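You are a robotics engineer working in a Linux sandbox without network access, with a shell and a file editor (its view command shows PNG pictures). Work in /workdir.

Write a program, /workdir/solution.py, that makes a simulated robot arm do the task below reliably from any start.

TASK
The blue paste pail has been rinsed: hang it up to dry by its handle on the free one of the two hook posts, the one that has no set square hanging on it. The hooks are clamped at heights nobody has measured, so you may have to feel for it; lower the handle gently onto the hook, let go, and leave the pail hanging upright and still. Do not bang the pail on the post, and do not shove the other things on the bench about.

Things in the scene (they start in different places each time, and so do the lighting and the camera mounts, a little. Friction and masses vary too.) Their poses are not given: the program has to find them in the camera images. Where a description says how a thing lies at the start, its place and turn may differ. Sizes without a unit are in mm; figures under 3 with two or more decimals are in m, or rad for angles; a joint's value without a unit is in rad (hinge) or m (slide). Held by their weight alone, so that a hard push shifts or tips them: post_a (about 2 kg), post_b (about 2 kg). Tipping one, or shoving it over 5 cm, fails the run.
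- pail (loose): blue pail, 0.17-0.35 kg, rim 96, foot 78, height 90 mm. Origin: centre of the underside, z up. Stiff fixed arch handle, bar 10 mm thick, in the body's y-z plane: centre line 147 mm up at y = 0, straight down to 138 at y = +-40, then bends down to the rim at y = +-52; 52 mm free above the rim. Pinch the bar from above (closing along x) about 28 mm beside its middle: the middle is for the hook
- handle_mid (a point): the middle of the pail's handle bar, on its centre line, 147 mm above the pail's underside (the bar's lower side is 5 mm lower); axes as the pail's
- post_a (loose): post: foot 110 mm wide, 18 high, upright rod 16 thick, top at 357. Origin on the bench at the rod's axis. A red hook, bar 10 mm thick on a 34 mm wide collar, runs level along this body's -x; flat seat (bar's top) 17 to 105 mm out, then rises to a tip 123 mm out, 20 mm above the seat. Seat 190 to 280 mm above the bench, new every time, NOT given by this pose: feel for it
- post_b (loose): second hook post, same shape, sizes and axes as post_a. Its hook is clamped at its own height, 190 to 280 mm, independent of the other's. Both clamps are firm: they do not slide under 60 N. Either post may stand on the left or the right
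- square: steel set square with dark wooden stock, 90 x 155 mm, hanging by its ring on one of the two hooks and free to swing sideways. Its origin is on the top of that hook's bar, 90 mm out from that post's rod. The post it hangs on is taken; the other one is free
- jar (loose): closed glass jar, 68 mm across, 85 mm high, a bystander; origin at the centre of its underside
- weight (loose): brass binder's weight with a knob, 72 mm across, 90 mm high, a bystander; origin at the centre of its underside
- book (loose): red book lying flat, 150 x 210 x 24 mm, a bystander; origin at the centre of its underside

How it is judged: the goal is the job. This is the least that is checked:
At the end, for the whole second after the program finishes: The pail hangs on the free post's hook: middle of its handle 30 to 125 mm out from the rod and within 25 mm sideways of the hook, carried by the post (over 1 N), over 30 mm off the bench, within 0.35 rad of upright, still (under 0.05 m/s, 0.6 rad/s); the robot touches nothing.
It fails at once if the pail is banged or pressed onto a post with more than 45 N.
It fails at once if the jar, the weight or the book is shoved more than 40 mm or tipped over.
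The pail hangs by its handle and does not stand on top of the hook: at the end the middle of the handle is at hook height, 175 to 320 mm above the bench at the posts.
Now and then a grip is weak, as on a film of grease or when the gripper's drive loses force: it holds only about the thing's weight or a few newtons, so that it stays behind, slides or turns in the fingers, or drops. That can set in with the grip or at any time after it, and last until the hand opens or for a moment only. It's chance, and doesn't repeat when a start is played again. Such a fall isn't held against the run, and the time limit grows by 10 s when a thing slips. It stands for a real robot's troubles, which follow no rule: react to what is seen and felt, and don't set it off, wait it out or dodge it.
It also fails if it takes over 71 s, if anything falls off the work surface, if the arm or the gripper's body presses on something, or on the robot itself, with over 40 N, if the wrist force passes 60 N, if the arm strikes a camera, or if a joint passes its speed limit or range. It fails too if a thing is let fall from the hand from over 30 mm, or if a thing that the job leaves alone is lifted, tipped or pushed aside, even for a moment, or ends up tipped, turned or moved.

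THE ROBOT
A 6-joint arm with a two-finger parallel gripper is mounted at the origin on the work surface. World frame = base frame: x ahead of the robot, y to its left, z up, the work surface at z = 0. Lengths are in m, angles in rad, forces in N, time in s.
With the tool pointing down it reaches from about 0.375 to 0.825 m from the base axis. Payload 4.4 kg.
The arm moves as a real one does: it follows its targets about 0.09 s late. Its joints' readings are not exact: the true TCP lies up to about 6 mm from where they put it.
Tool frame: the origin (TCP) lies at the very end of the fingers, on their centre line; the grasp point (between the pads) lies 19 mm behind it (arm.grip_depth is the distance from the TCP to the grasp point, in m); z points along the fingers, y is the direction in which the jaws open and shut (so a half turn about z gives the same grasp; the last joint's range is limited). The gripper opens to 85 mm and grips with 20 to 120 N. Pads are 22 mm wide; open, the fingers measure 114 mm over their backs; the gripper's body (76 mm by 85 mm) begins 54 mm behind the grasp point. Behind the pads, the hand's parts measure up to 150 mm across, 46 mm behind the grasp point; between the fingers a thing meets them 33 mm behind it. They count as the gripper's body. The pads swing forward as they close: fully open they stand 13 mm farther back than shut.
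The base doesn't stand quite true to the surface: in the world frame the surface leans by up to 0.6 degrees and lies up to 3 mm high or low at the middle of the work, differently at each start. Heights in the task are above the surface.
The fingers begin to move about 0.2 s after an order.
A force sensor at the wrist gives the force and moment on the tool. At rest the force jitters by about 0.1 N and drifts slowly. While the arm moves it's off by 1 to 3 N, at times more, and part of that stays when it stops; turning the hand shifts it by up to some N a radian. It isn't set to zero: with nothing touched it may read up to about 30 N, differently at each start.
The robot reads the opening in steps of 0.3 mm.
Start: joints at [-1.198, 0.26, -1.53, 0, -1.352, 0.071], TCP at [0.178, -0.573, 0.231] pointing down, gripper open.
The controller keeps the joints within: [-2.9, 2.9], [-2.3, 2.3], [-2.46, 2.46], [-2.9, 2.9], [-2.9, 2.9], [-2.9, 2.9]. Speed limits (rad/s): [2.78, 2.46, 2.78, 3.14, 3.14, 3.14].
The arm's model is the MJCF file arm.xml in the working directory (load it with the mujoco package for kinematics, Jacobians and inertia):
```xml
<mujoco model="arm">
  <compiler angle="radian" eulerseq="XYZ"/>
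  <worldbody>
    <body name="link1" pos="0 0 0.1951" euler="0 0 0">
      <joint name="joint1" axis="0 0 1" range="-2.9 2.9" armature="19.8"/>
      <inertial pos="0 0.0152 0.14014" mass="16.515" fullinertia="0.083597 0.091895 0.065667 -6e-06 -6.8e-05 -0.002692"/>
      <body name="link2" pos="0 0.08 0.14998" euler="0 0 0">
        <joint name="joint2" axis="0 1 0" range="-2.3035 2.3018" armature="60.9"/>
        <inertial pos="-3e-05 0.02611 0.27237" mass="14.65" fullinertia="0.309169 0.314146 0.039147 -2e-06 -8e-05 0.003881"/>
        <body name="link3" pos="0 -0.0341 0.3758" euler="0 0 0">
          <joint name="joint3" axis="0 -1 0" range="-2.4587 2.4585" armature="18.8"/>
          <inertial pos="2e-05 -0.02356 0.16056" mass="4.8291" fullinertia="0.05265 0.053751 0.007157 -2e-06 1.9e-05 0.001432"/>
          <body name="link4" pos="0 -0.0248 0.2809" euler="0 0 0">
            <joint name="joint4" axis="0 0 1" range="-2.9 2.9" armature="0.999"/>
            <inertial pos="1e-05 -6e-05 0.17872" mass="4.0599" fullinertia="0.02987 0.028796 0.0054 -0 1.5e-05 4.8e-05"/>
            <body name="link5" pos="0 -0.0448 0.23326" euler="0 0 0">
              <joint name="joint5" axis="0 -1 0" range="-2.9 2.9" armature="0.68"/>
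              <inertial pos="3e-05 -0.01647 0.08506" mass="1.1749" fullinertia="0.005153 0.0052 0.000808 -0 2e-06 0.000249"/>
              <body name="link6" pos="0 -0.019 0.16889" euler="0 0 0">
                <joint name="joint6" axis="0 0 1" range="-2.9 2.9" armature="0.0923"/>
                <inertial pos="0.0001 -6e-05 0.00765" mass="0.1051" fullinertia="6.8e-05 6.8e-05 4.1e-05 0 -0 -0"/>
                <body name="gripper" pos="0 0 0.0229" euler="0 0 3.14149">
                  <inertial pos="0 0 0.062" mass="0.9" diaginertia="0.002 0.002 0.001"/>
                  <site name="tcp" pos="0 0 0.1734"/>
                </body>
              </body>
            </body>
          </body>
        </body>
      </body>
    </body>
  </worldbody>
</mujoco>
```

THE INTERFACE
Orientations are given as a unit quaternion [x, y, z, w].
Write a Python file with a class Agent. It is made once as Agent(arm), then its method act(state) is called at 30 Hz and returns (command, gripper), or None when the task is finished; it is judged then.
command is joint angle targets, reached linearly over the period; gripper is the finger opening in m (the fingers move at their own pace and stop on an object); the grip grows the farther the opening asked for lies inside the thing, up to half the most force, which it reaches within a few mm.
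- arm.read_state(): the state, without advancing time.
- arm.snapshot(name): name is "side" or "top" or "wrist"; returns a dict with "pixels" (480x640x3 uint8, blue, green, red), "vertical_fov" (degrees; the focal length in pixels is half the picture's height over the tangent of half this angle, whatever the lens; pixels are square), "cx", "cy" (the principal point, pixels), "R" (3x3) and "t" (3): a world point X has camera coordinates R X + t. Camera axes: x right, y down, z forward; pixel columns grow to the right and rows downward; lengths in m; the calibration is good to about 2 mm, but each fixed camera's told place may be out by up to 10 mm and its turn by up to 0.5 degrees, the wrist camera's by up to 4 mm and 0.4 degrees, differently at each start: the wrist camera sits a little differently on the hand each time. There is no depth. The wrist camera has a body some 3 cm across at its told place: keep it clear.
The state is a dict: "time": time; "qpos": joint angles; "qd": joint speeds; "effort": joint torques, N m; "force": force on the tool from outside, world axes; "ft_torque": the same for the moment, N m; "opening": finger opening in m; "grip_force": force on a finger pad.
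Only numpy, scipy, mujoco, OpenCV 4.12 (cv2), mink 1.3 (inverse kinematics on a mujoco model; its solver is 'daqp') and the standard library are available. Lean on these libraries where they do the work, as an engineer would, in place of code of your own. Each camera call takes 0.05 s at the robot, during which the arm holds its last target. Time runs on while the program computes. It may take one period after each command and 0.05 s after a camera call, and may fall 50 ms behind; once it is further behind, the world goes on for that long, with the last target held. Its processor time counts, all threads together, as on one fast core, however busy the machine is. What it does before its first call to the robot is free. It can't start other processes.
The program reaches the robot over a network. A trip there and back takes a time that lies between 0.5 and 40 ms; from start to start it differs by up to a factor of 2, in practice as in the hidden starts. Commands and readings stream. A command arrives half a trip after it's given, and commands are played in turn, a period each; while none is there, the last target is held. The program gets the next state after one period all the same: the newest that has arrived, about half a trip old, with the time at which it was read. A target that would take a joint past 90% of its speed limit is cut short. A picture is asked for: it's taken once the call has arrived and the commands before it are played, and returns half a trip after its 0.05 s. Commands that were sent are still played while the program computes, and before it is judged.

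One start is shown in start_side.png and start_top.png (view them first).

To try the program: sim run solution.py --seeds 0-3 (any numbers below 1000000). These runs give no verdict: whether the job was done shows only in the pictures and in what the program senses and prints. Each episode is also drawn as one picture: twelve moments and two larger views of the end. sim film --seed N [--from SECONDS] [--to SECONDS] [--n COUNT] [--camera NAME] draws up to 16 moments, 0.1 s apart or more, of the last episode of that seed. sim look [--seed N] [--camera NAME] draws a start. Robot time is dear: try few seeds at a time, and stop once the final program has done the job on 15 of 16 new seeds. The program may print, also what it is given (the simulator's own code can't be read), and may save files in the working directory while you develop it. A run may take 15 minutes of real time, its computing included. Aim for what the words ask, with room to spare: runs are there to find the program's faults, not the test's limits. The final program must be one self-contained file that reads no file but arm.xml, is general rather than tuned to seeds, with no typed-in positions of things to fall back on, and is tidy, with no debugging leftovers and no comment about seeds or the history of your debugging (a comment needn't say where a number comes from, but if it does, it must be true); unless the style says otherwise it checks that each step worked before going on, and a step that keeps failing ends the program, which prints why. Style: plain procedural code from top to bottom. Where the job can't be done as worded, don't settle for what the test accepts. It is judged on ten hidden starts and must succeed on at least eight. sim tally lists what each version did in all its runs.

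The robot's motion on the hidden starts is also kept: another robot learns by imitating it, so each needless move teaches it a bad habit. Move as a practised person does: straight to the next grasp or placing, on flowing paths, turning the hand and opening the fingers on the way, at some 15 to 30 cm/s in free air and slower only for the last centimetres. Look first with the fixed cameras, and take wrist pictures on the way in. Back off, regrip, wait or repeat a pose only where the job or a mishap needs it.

```bash
cd /workdir; ls -la; cat arm.xml | head -5; sim --help; nproc
```

View /workdir/start_side.png

View /workdir/start_top.png

```text
total 832
drwxr-xr-x  3 agent agent   4096 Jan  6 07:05 .
drwxr-xr-x 23 root  root    4096 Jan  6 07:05 ..
-rw-r--r--  1 agent agent   2074 Jan  1  1970 arm.xml
drwxr-xr-x  2 agent agent   4096 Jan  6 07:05 pics
-rw-r--r--  1 agent agent 397375 Jan  1  1970 start_side.png
-rw-r--r--  1 agent agent 432428 Jan  1  1970 start_top.png
<mujoco model="arm">
  <compiler angle="radian" eulerseq="XYZ"/>
  <worldbody>
    <body name="link1" pos="0 0 0.1951" euler="0 0 0">
      <joint name="joint1" axis="0 0 1" range="-2.9 2.9" armature="19.8"/>
usage: sim [-h] {run,look,film,tally} ...

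positional arguments:
  {run,look,film,tally}

options:
  -h, --help            show this help message and exit
4
```

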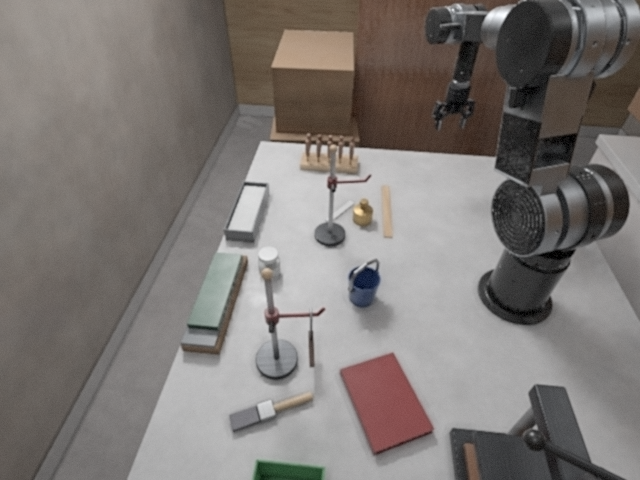

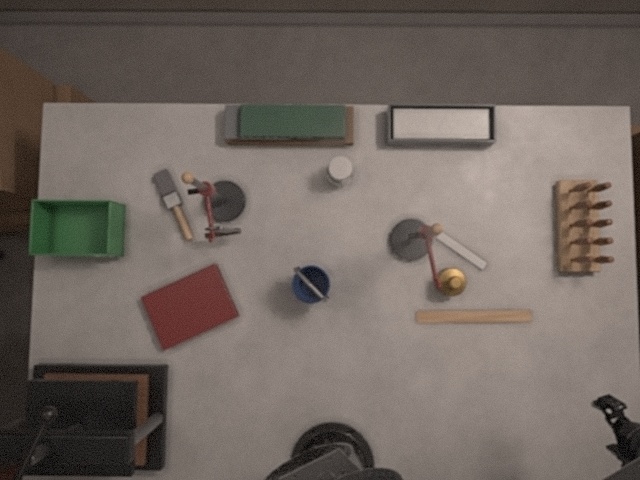

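```bash
cd /workdir; for c in run look film tally; do sim $c --help; done; ls pics; for s in 1 2 3; do sim look --seed $s; done; ls pics; python -c "import matplotlib; print('mpl')"
```

```text
usage: sim run [-h] [--seeds SEEDS] [--film] program

positional arguments:
  program

options:
  -h, --help     show this help message and exit
  --seeds SEEDS
  --film
usage: sim look [-h] [--seed SEED] [--camera CAMERA]

options:
  -h, --help       show this help message and exit
  --seed SEED
  --camera CAMERA
usage: sim film [-h] [--seed SEED] [--from START] [--to STOP] [--n N]
                [--camera CAMERA]

options:
  -h, --help       show this help message and exit
  --seed SEED
  --from START
  --to STOP
  --n N
  --camera CAMERA
usage: sim tally [-h] [program]

positional arguments:
  program

options:
  -h, --help  show this help message and exit
picture: /workdir/pics/look_1.png
picture: /workdir/pics/look_2.png
picture: /workdir/pics/look_3.png
look_1.png
look_2.png
look_3.png
Traceback (most recent call last):
  File "<string>", line 1, in <module>
    import matplotlib; print('mpl')
    ^^^^^^^^^^^^^^^^^
ModuleNotFoundError: No module named 'matplotlib'
```

View /workdir/pics/look_1.png

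View /workdir/pics/look_2.png

View /workdir/pics/look_3.png

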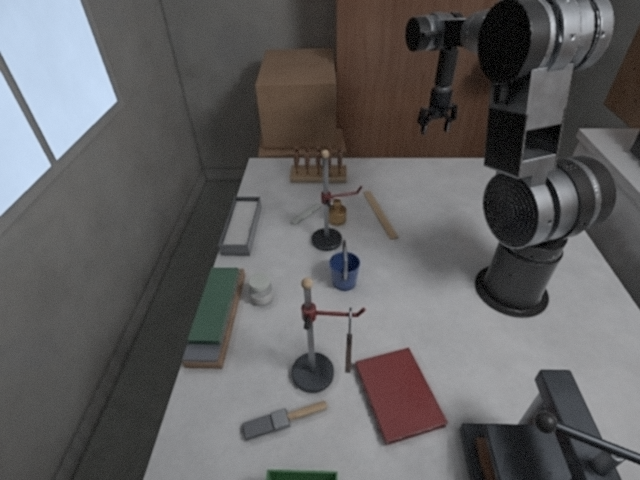

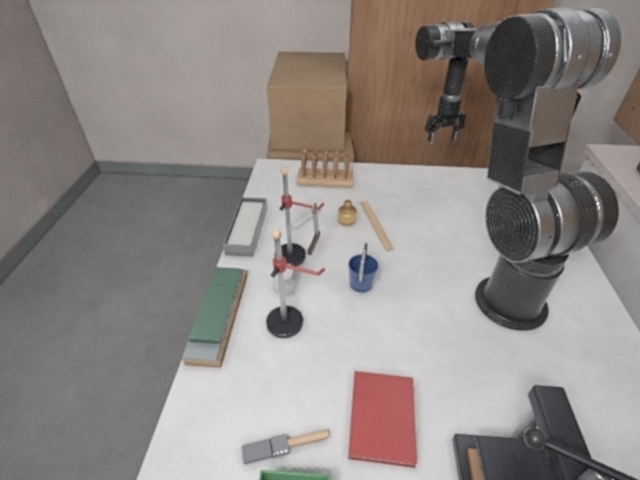

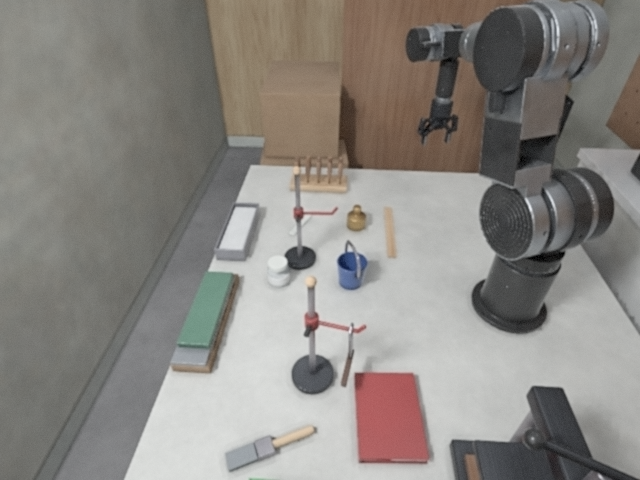

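```bash
cd /workdir; mkdir -p data; cat > cap.py <<'E'
import pickle, os, glob, numpy as np
class Agent:
    def __init__(s, arm): s.arm=arm
    def act(s, st):
        d={n:s.arm.snapshot(n) for n in ("side","top","wrist")}
        d['state']=st
        import hashlib
        print(dir(s.arm), s.arm.grip_depth, st)
        for n in ("side","top","wrist"):
            c=d[n]; print(n,{k:v for k,v in c.items() if k!='pixels'}, -np.array(c['R']).T@np.array(c['t']))
        k=0
        while True:
            try:
                fd=os.open(f'data/c{k}.pkl',os.O_CREAT|os.O_EXCL|os.O_WRONLY); break
            except FileExistsError: k+=1
        os.write(fd,pickle.dumps(d)); print('saved',k)
        return None
E
time sim run cap.py --seeds 0-1; ls data pics
```

```text
seed 0: ran (1.49 s)
  peaks (forces smoothed over 0.04 s; joint_speed as a share of its limit): {'wrist_N': 0.04, 'joint_speed': 0.0}
  printed:
    ['MotionError', '__class__', '__delattr__', '__dict__', '__dir__', '__doc__', '__eq__', '__format__', '__ge__', '__getattribute__', '__getstate__', '__gt__', '__hash__', '__init__', '__init_subclass__', '__le__', '__lt__', '__module__', '__ne__', '__new__', '__reduce__', '__reduce_ex__', '__repr__', '__setattr__', '__sizeof__', '__str__', '__subclasshook__', '__weakref__', 'grip_depth', 'read_state', 'snapshot'] 0.0187 {'time': 0.0, 'qpos': array([-1.19780073e+00,  2.60503645e-01, -1.53044244e+00,  7.86164271e-05,
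           -1.35169916e+00,  7.12932939e-02]), 'qd': array([ 0.00164598, -0.00114773, -0.00322332, -0.00152786, -0.0032361 ,
           -0.00036747]), 'effort': array([-1.60732649e-01, -5.61611366e+01,  3.59747354e+01, -1.35949170e+00,
           -2.14561984e-02,  1.57655371e-02]), 'force': array([  8.05664016,  15.81034536, -26.5030904 ]), 'ft_torque': array([ 0.52640565, -0.02533593,  0.14565306]), 'grip_force': 0.0, 'opening': 0.085412}
    side {'vertical_fov': 61.36066241149581, 'cx': 322.9089089153236, 'cy': 244.9419144892659, 'R': array([[-0.99768302, -0.06548403,  0.01845067],
           [-0.05754617,  0.667598  , -0.74229465],
           [ 0.03629081, -0.74163654, -0.66981955]]), 't': array([0.57257755, 0.17166619, 1.22481094])} [0.53668024 0.83125523 0.93726477]
    top {'vertical_fov': 51.57529593870533, 'cx': 331.06679590012914, 'cy': 230.65962284051028, 'R': array([[-0.01019705, -0.99994108, -0.00372212],
           [-0.99755008,  0.01043016, -0.06917409],
           [ 0.06920884,  0.00300763, -0.99759766]]), 't': array([-0.01159025,  0.59110836,  1.27928794])} [ 0.50100397 -0.02160254  1.3170609 ]
    wrist {'vertical_fov': 66.2536606506405, 'cx': 320.61537214313563, 'cy': 238.65207782051823, 'R': array([[-9.54905714e-01, -2.96908193e-01,  7.76248025e-04],
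           [-2.83802442e-01,  9.13517431e-01,  2.91448240e-01],
           [-8.72424864e-02,  2.78085289e-01, -9.56586285e-01]]), 't': array([0.00184098, 0.53626441, 0.55333605])} [ 0.20222552 -0.6432149   0.37301893]
    saved 1
seed 1: ran (1.48 s)
  peaks (forces smoothed over 0.04 s; joint_speed as a share of its limit): {'wrist_N': 0.06, 'joint_speed': 0.0}
  printed:
    ['MotionError', '__class__', '__delattr__', '__dict__', '__dir__', '__doc__', '__eq__', '__format__', '__ge__', '__getattribute__', '__getstate__', '__gt__', '__hash__', '__init__', '__init_subclass__', '__le__', '__lt__', '__module__', '__ne__', '__new__', '__reduce__', '__reduce_ex__', '__repr__', '__setattr__', '__sizeof__', '__str__', '__subclasshook__', '__weakref__', 'grip_depth', 'read_state', 'snapshot'] 0.0187 {'time': 0.0, 'qpos': array([-1.19780390e+00,  2.60508174e-01, -1.53044654e+00,  7.34114962e-05,
           -1.35169786e+00,  7.13015249e-02]), 'qd': array([-4.23485458e-04,  7.34507487e-04, -2.48790363e-03, -3.16338722e-05,
            3.33392503e-03,  3.46589143e-03]), 'effort': array([ 4.52862885e-01, -5.63894588e+01,  3.59621109e+01, -1.32111774e+00,
            1.33010776e-02,  3.67647964e-02]), 'force': array([  2.44434502, -14.84039869,  -6.82791893]), 'ft_torque': array([ 0.04272628, -0.00655239,  0.0399103 ]), 'grip_force': 0.0, 'opening': 0.085412}
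    side {'vertical_fov': 61.36066241149581, 'cx': 322.9089089153236, 'cy': 244.9419144892659, 'R': array([[-0.99949719, -0.03107907, -0.00628149],
           [-0.01613486,  0.66906934, -0.74302482],
           [ 0.02729527, -0.74254987, -0.66923439]]), 't': array([0.57612514, 0.14122813, 1.24904198])} [0.54402122 0.85088998 0.94445677]
    top {'vertical_fov': 51.57529593870533, 'cx': 331.06679590012914, 'cy': 230.65962284051028, 'R': array([[-0.02004003, -0.99979026, -0.0042227 ],
           [-0.99724986,  0.02029017, -0.07128132],
           [ 0.07135205,  0.0027826 , -0.99744731]]), 't': array([0.01397696, 0.5830569 , 1.29459444])} [ 0.48936155 -0.00145864  1.33290983]
    wrist {'vertical_fov': 66.2536606506405, 'cx': 320.61537214313563, 'cy': 238.65207782051823, 'R': array([[-9.54907429e-01, -2.96902673e-01,  7.77967883e-04],
           [-2.83796635e-01,  9.13519068e-01,  2.91448764e-01],
           [-8.72426055e-02,  2.78085805e-01, -9.56586124e-01]]), 't': array([0.00184051, 0.53626507, 0.55333452])} [ 0.20222208 -0.64321639  0.3730169 ]
    saved 0
2 run
data:
c0.pkl
c1.pkl

pics:
look_1.png
look_2.png
look_3.png

real	0m3.791s
user	0m0.022s
sys	0m0.007s
```

```bash
cd /workdir; rm data/*; sed -i '/print(dir/d;/print(n,{k/s/.*/            pass/' cap.py; sim run cap.py --seeds 0-23 | grep -E "seed|saved" | paste - - > map.txt; cat map.txt | head -3
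python - <<'E'
import pickle,re,os,cv2,numpy as np
for l in open('map.txt'):
    m=re.match(r'seed (\d+).*saved (\d+)',l); os.rename(f'data/c{m[2]}.pkl',f'data/s{m[1]}.pkl')
D=[pickle.load(open(f'data/s{i}.pkl','rb')) for i in range(24)]
for k in range(2):
  ims=[d['top']['pixels'][110:400,100:560] for d in D[12*k:12*k+12]]
  cv2.imwrite(f'pics/top{k}.png',np.vstack([np.hstack(ims[i:i+3]) for i in range(0,12,3)]))
  ims=[d['side']['pixels'][120:440,170:470] for d in D[12*k:12*k+12]]
  cv2.imwrite(f'pics/side{k}.png',cv2.resize(np.vstack([np.hstack(ims[i:i+4]) for i in range(0,12,4)]),None,fx=1.3,fy=1.3))
cv2.imwrite('pics/w.png',D[0]['wrist']['pixels'])
E
```

View /workdir/pics/top0.png

View /workdir/pics/top1.png

View /workdir/pics/side0.png

View /workdir/pics/side1.png

View /workdir/pics/w.png

```text
seed 0: ran (1.49 s)	    saved 0
seed 1: ran (1.48 s)	    saved 1
seed 2: ran (1.48 s)	    saved 3
```

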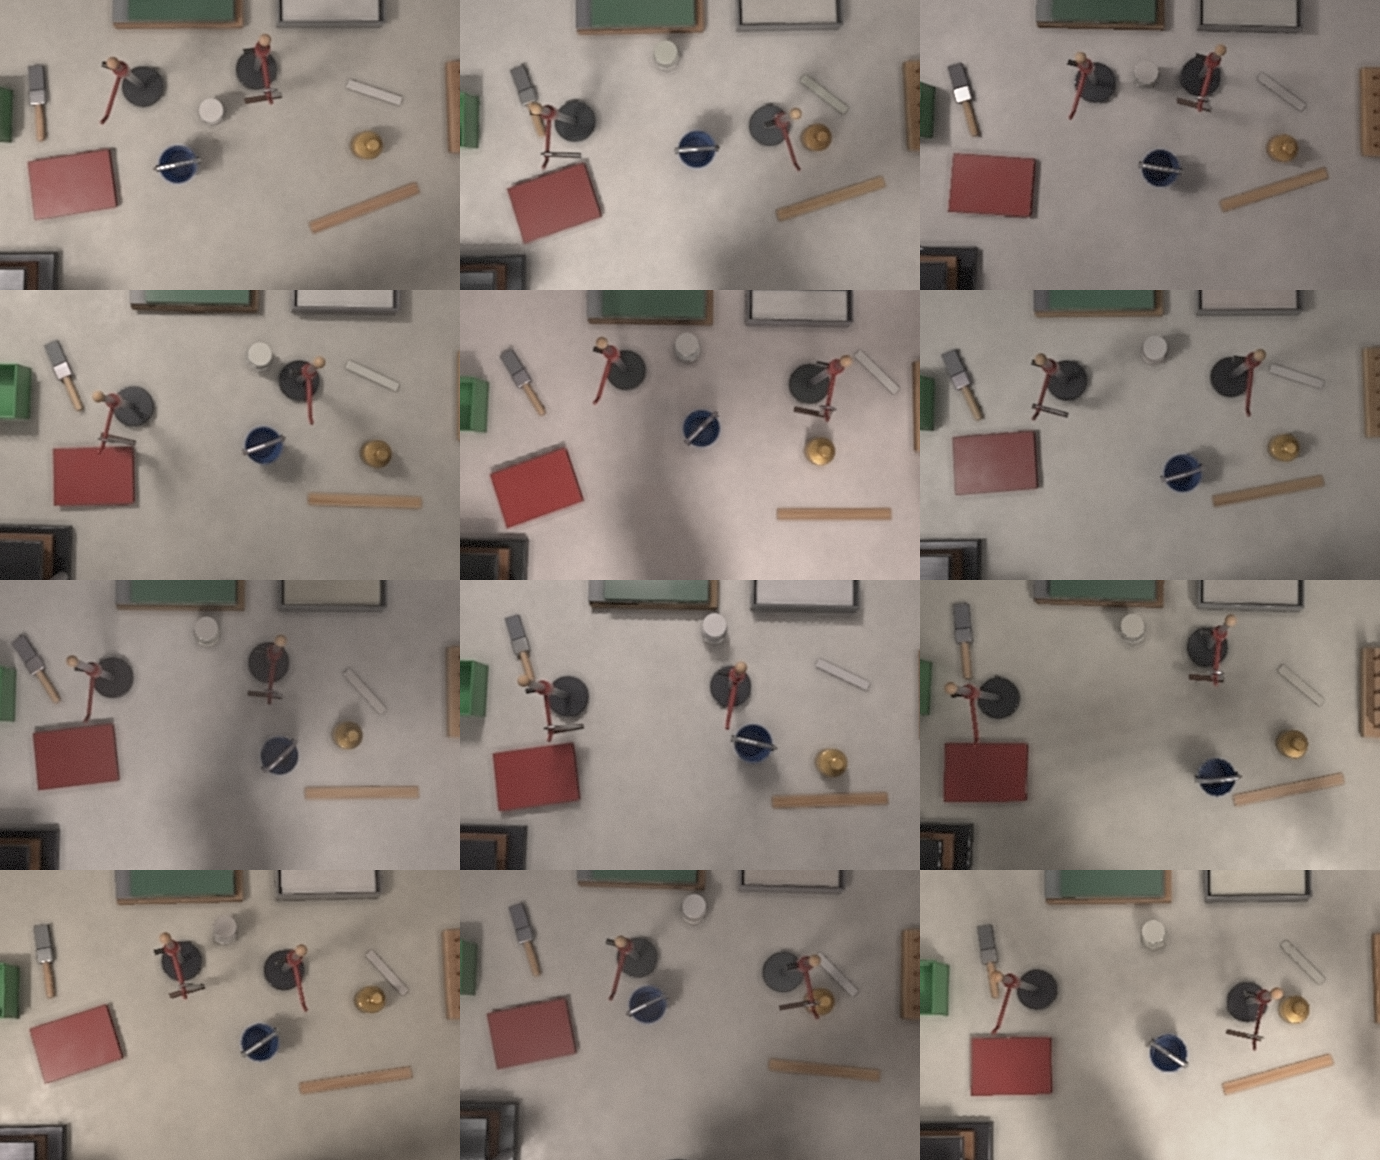

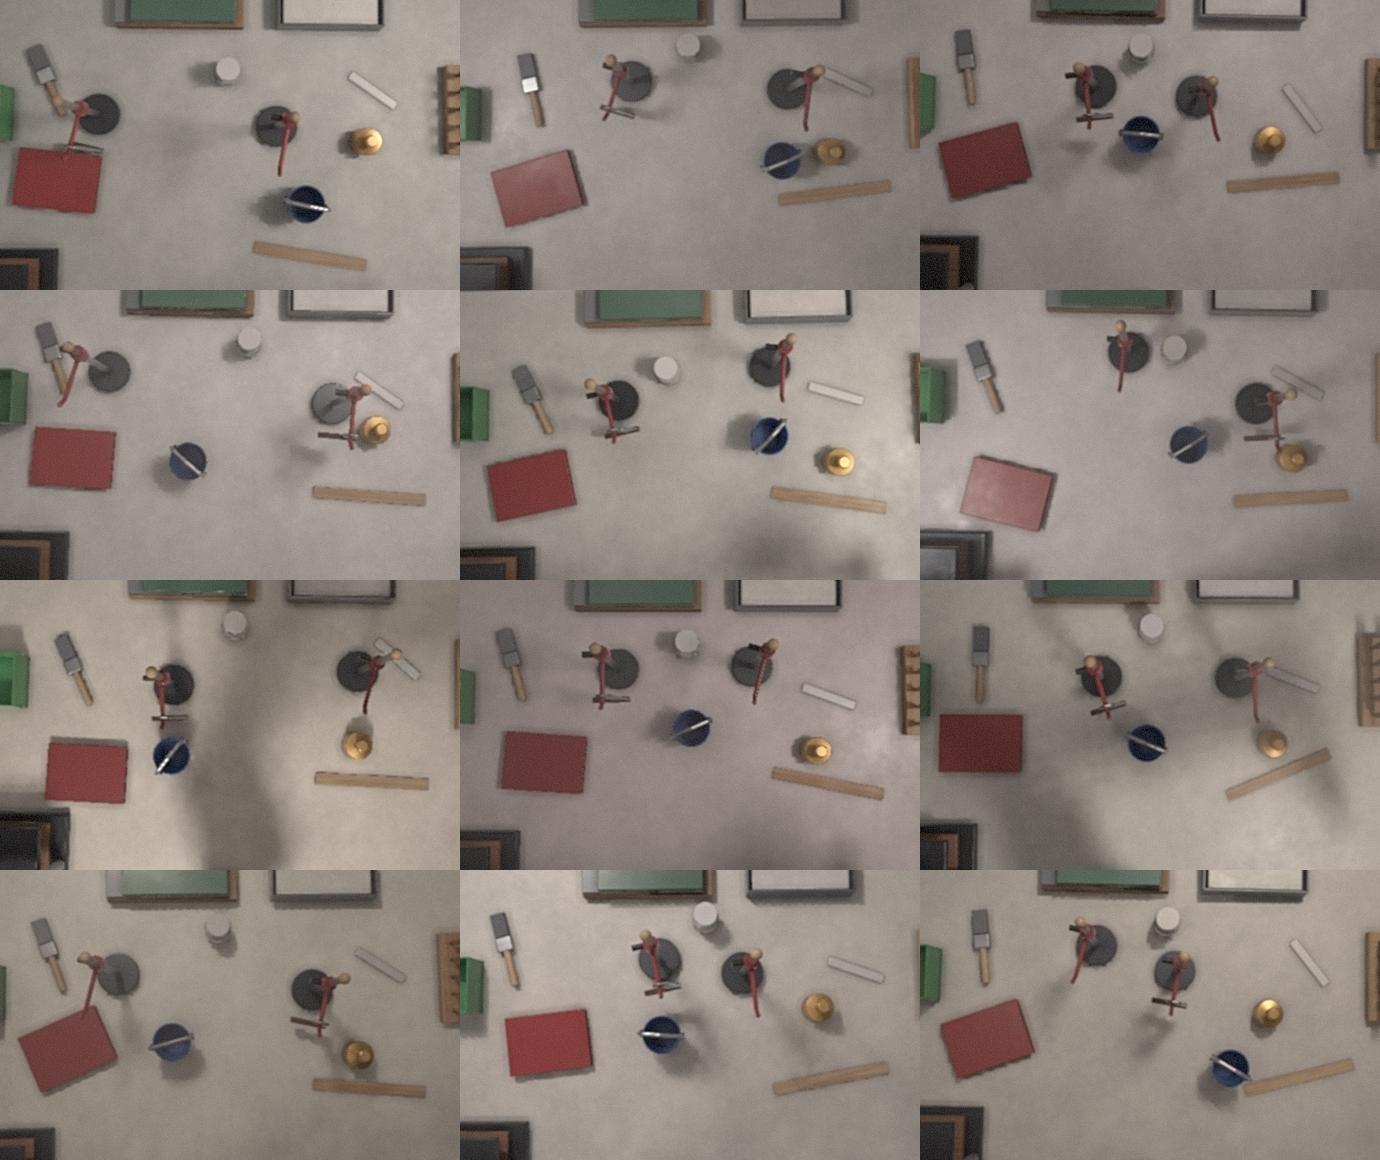

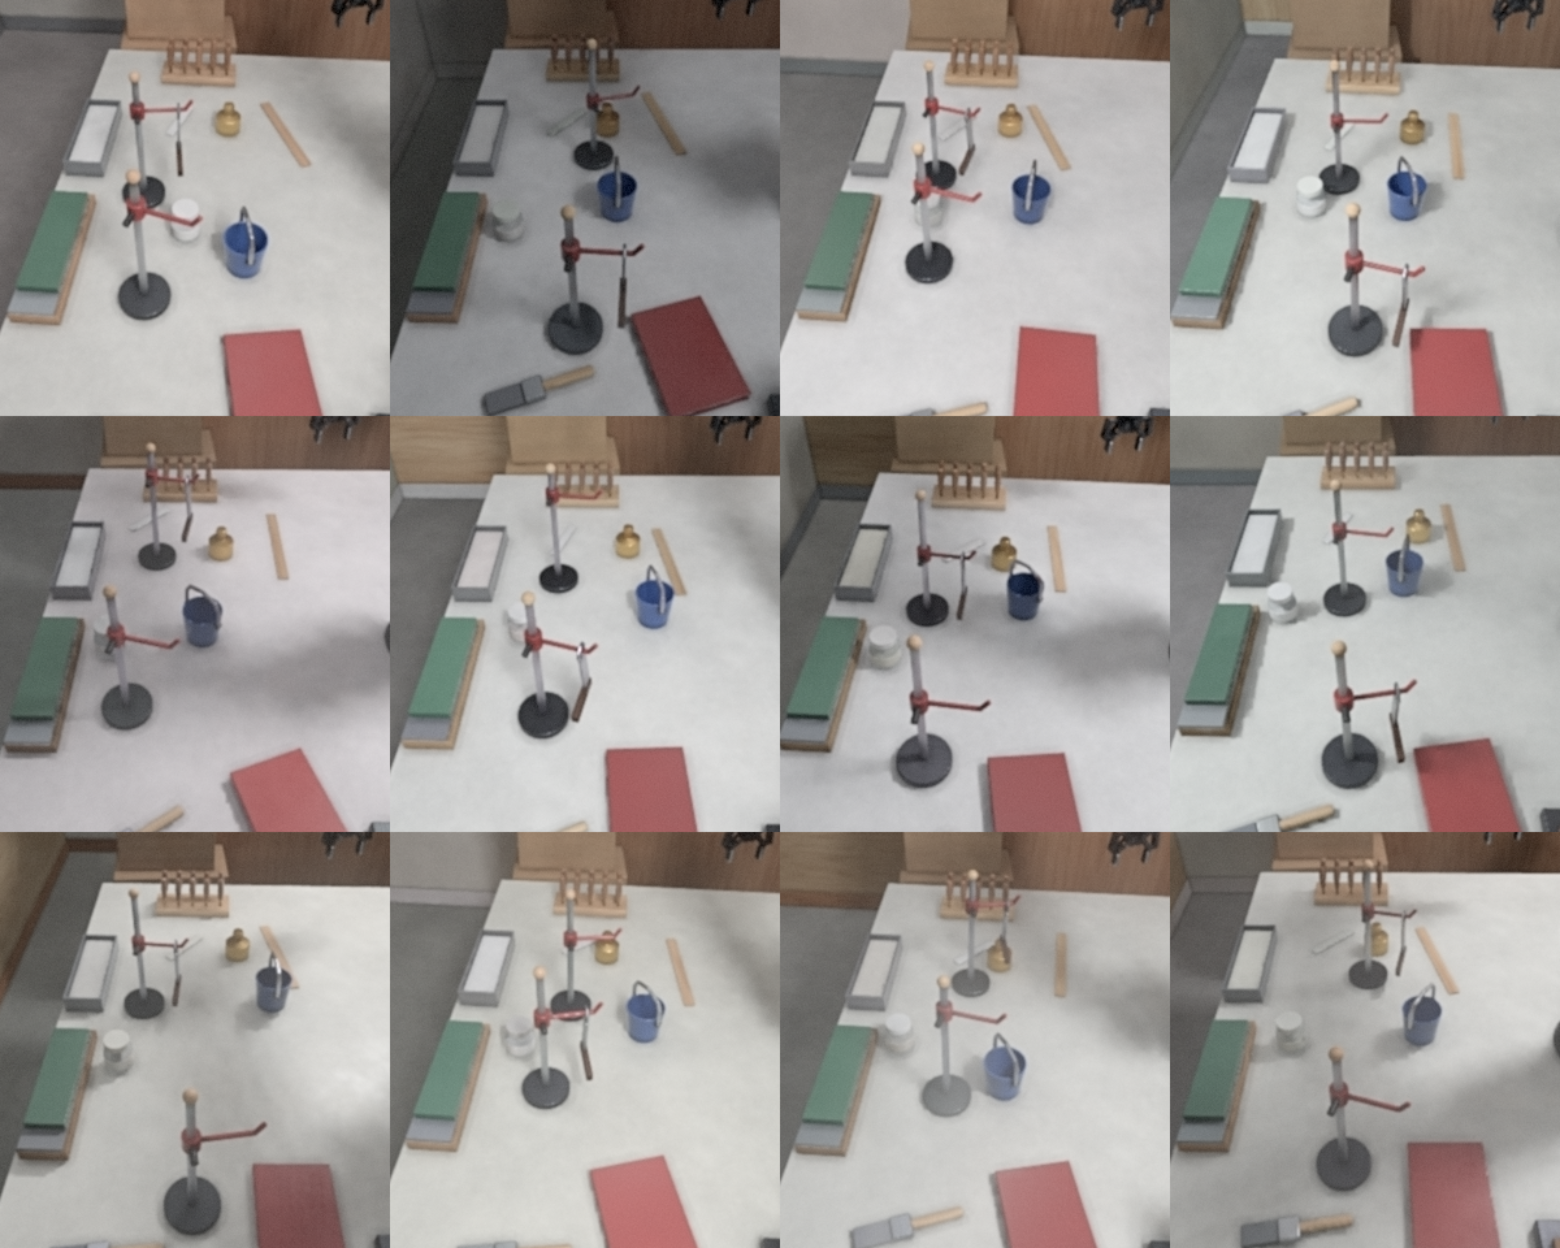

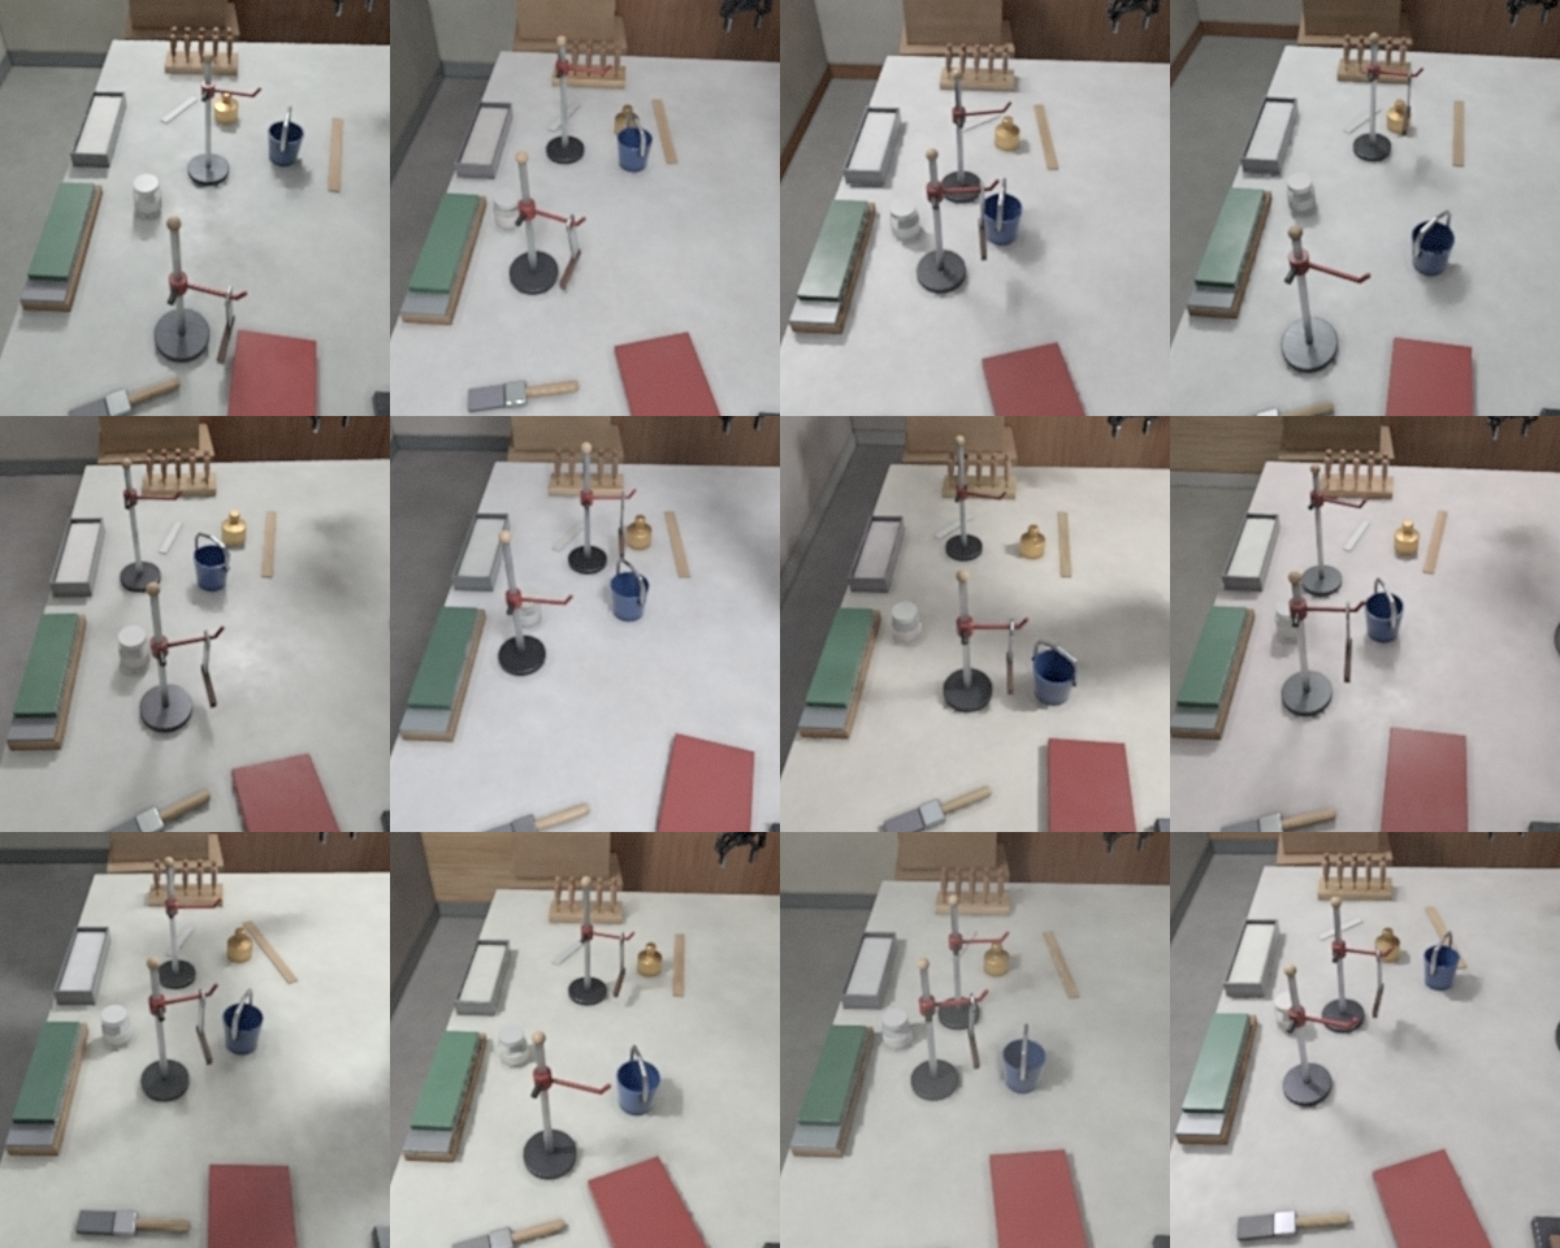

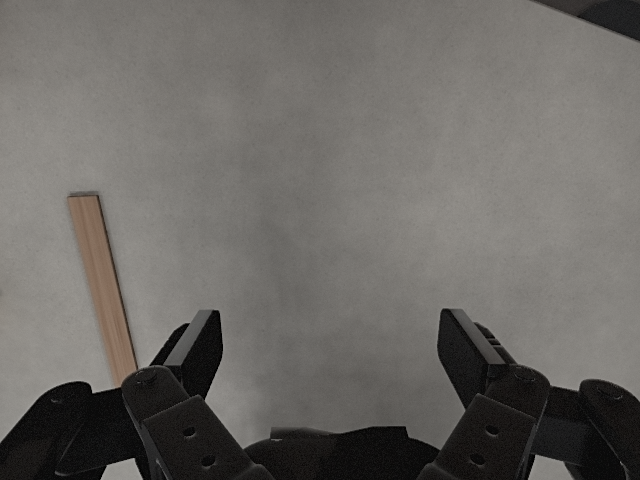

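```bash
cd /workdir; cat > u.py <<'E'
import pickle,cv2,numpy as np
def load(i): return pickle.load(open(f'data/s{i}.pkl','rb'))
def grid(ims,n):
    ims=list(ims)
    while len(ims)%n: ims.append(np.zeros_like(ims[0]))
    return np.vstack([np.hstack(ims[i:i+n]) for i in range(0,len(ims),n)])
E
python - <<'E'
from u import *
ims=[]
for i in (1,10,15,18):
  d=load(i)
  for p in (d['top']['pixels'][130:350,150:490],d['side']['pixels'][130:350,170:510]):
    f=cv2.GaussianBlur(p.astype(np.float32),(0,0),.7);b,g,r=cv2.split(f);s=b+g+r+30
    red=np.minimum(r-g,r-2*g+b)/s; blue=(b-r)/s
    v=np.clip(np.dstack([blue*4,blue*0,red*4])*255,0,255).astype(np.uint8)
    ims+=[p,v]
cv2.imwrite('pics/a.png',cv2.resize(grid(ims,4),None,fx=1.4,fy=1.4,interpolation=cv2.INTER_CUBIC))
a=cv2.imread('start_side.png')[130:400,220:420];b=cv2.imread('start_top.png')[130:400,150:350]
cv2.imwrite('pics/b.png',cv2.resize(np.hstack([a,b]),None,fx=4,fy=4,interpolation=cv2.INTER_CUBIC))
E
```

View /workdir/pics/a.png

View /workdir/pics/b.png

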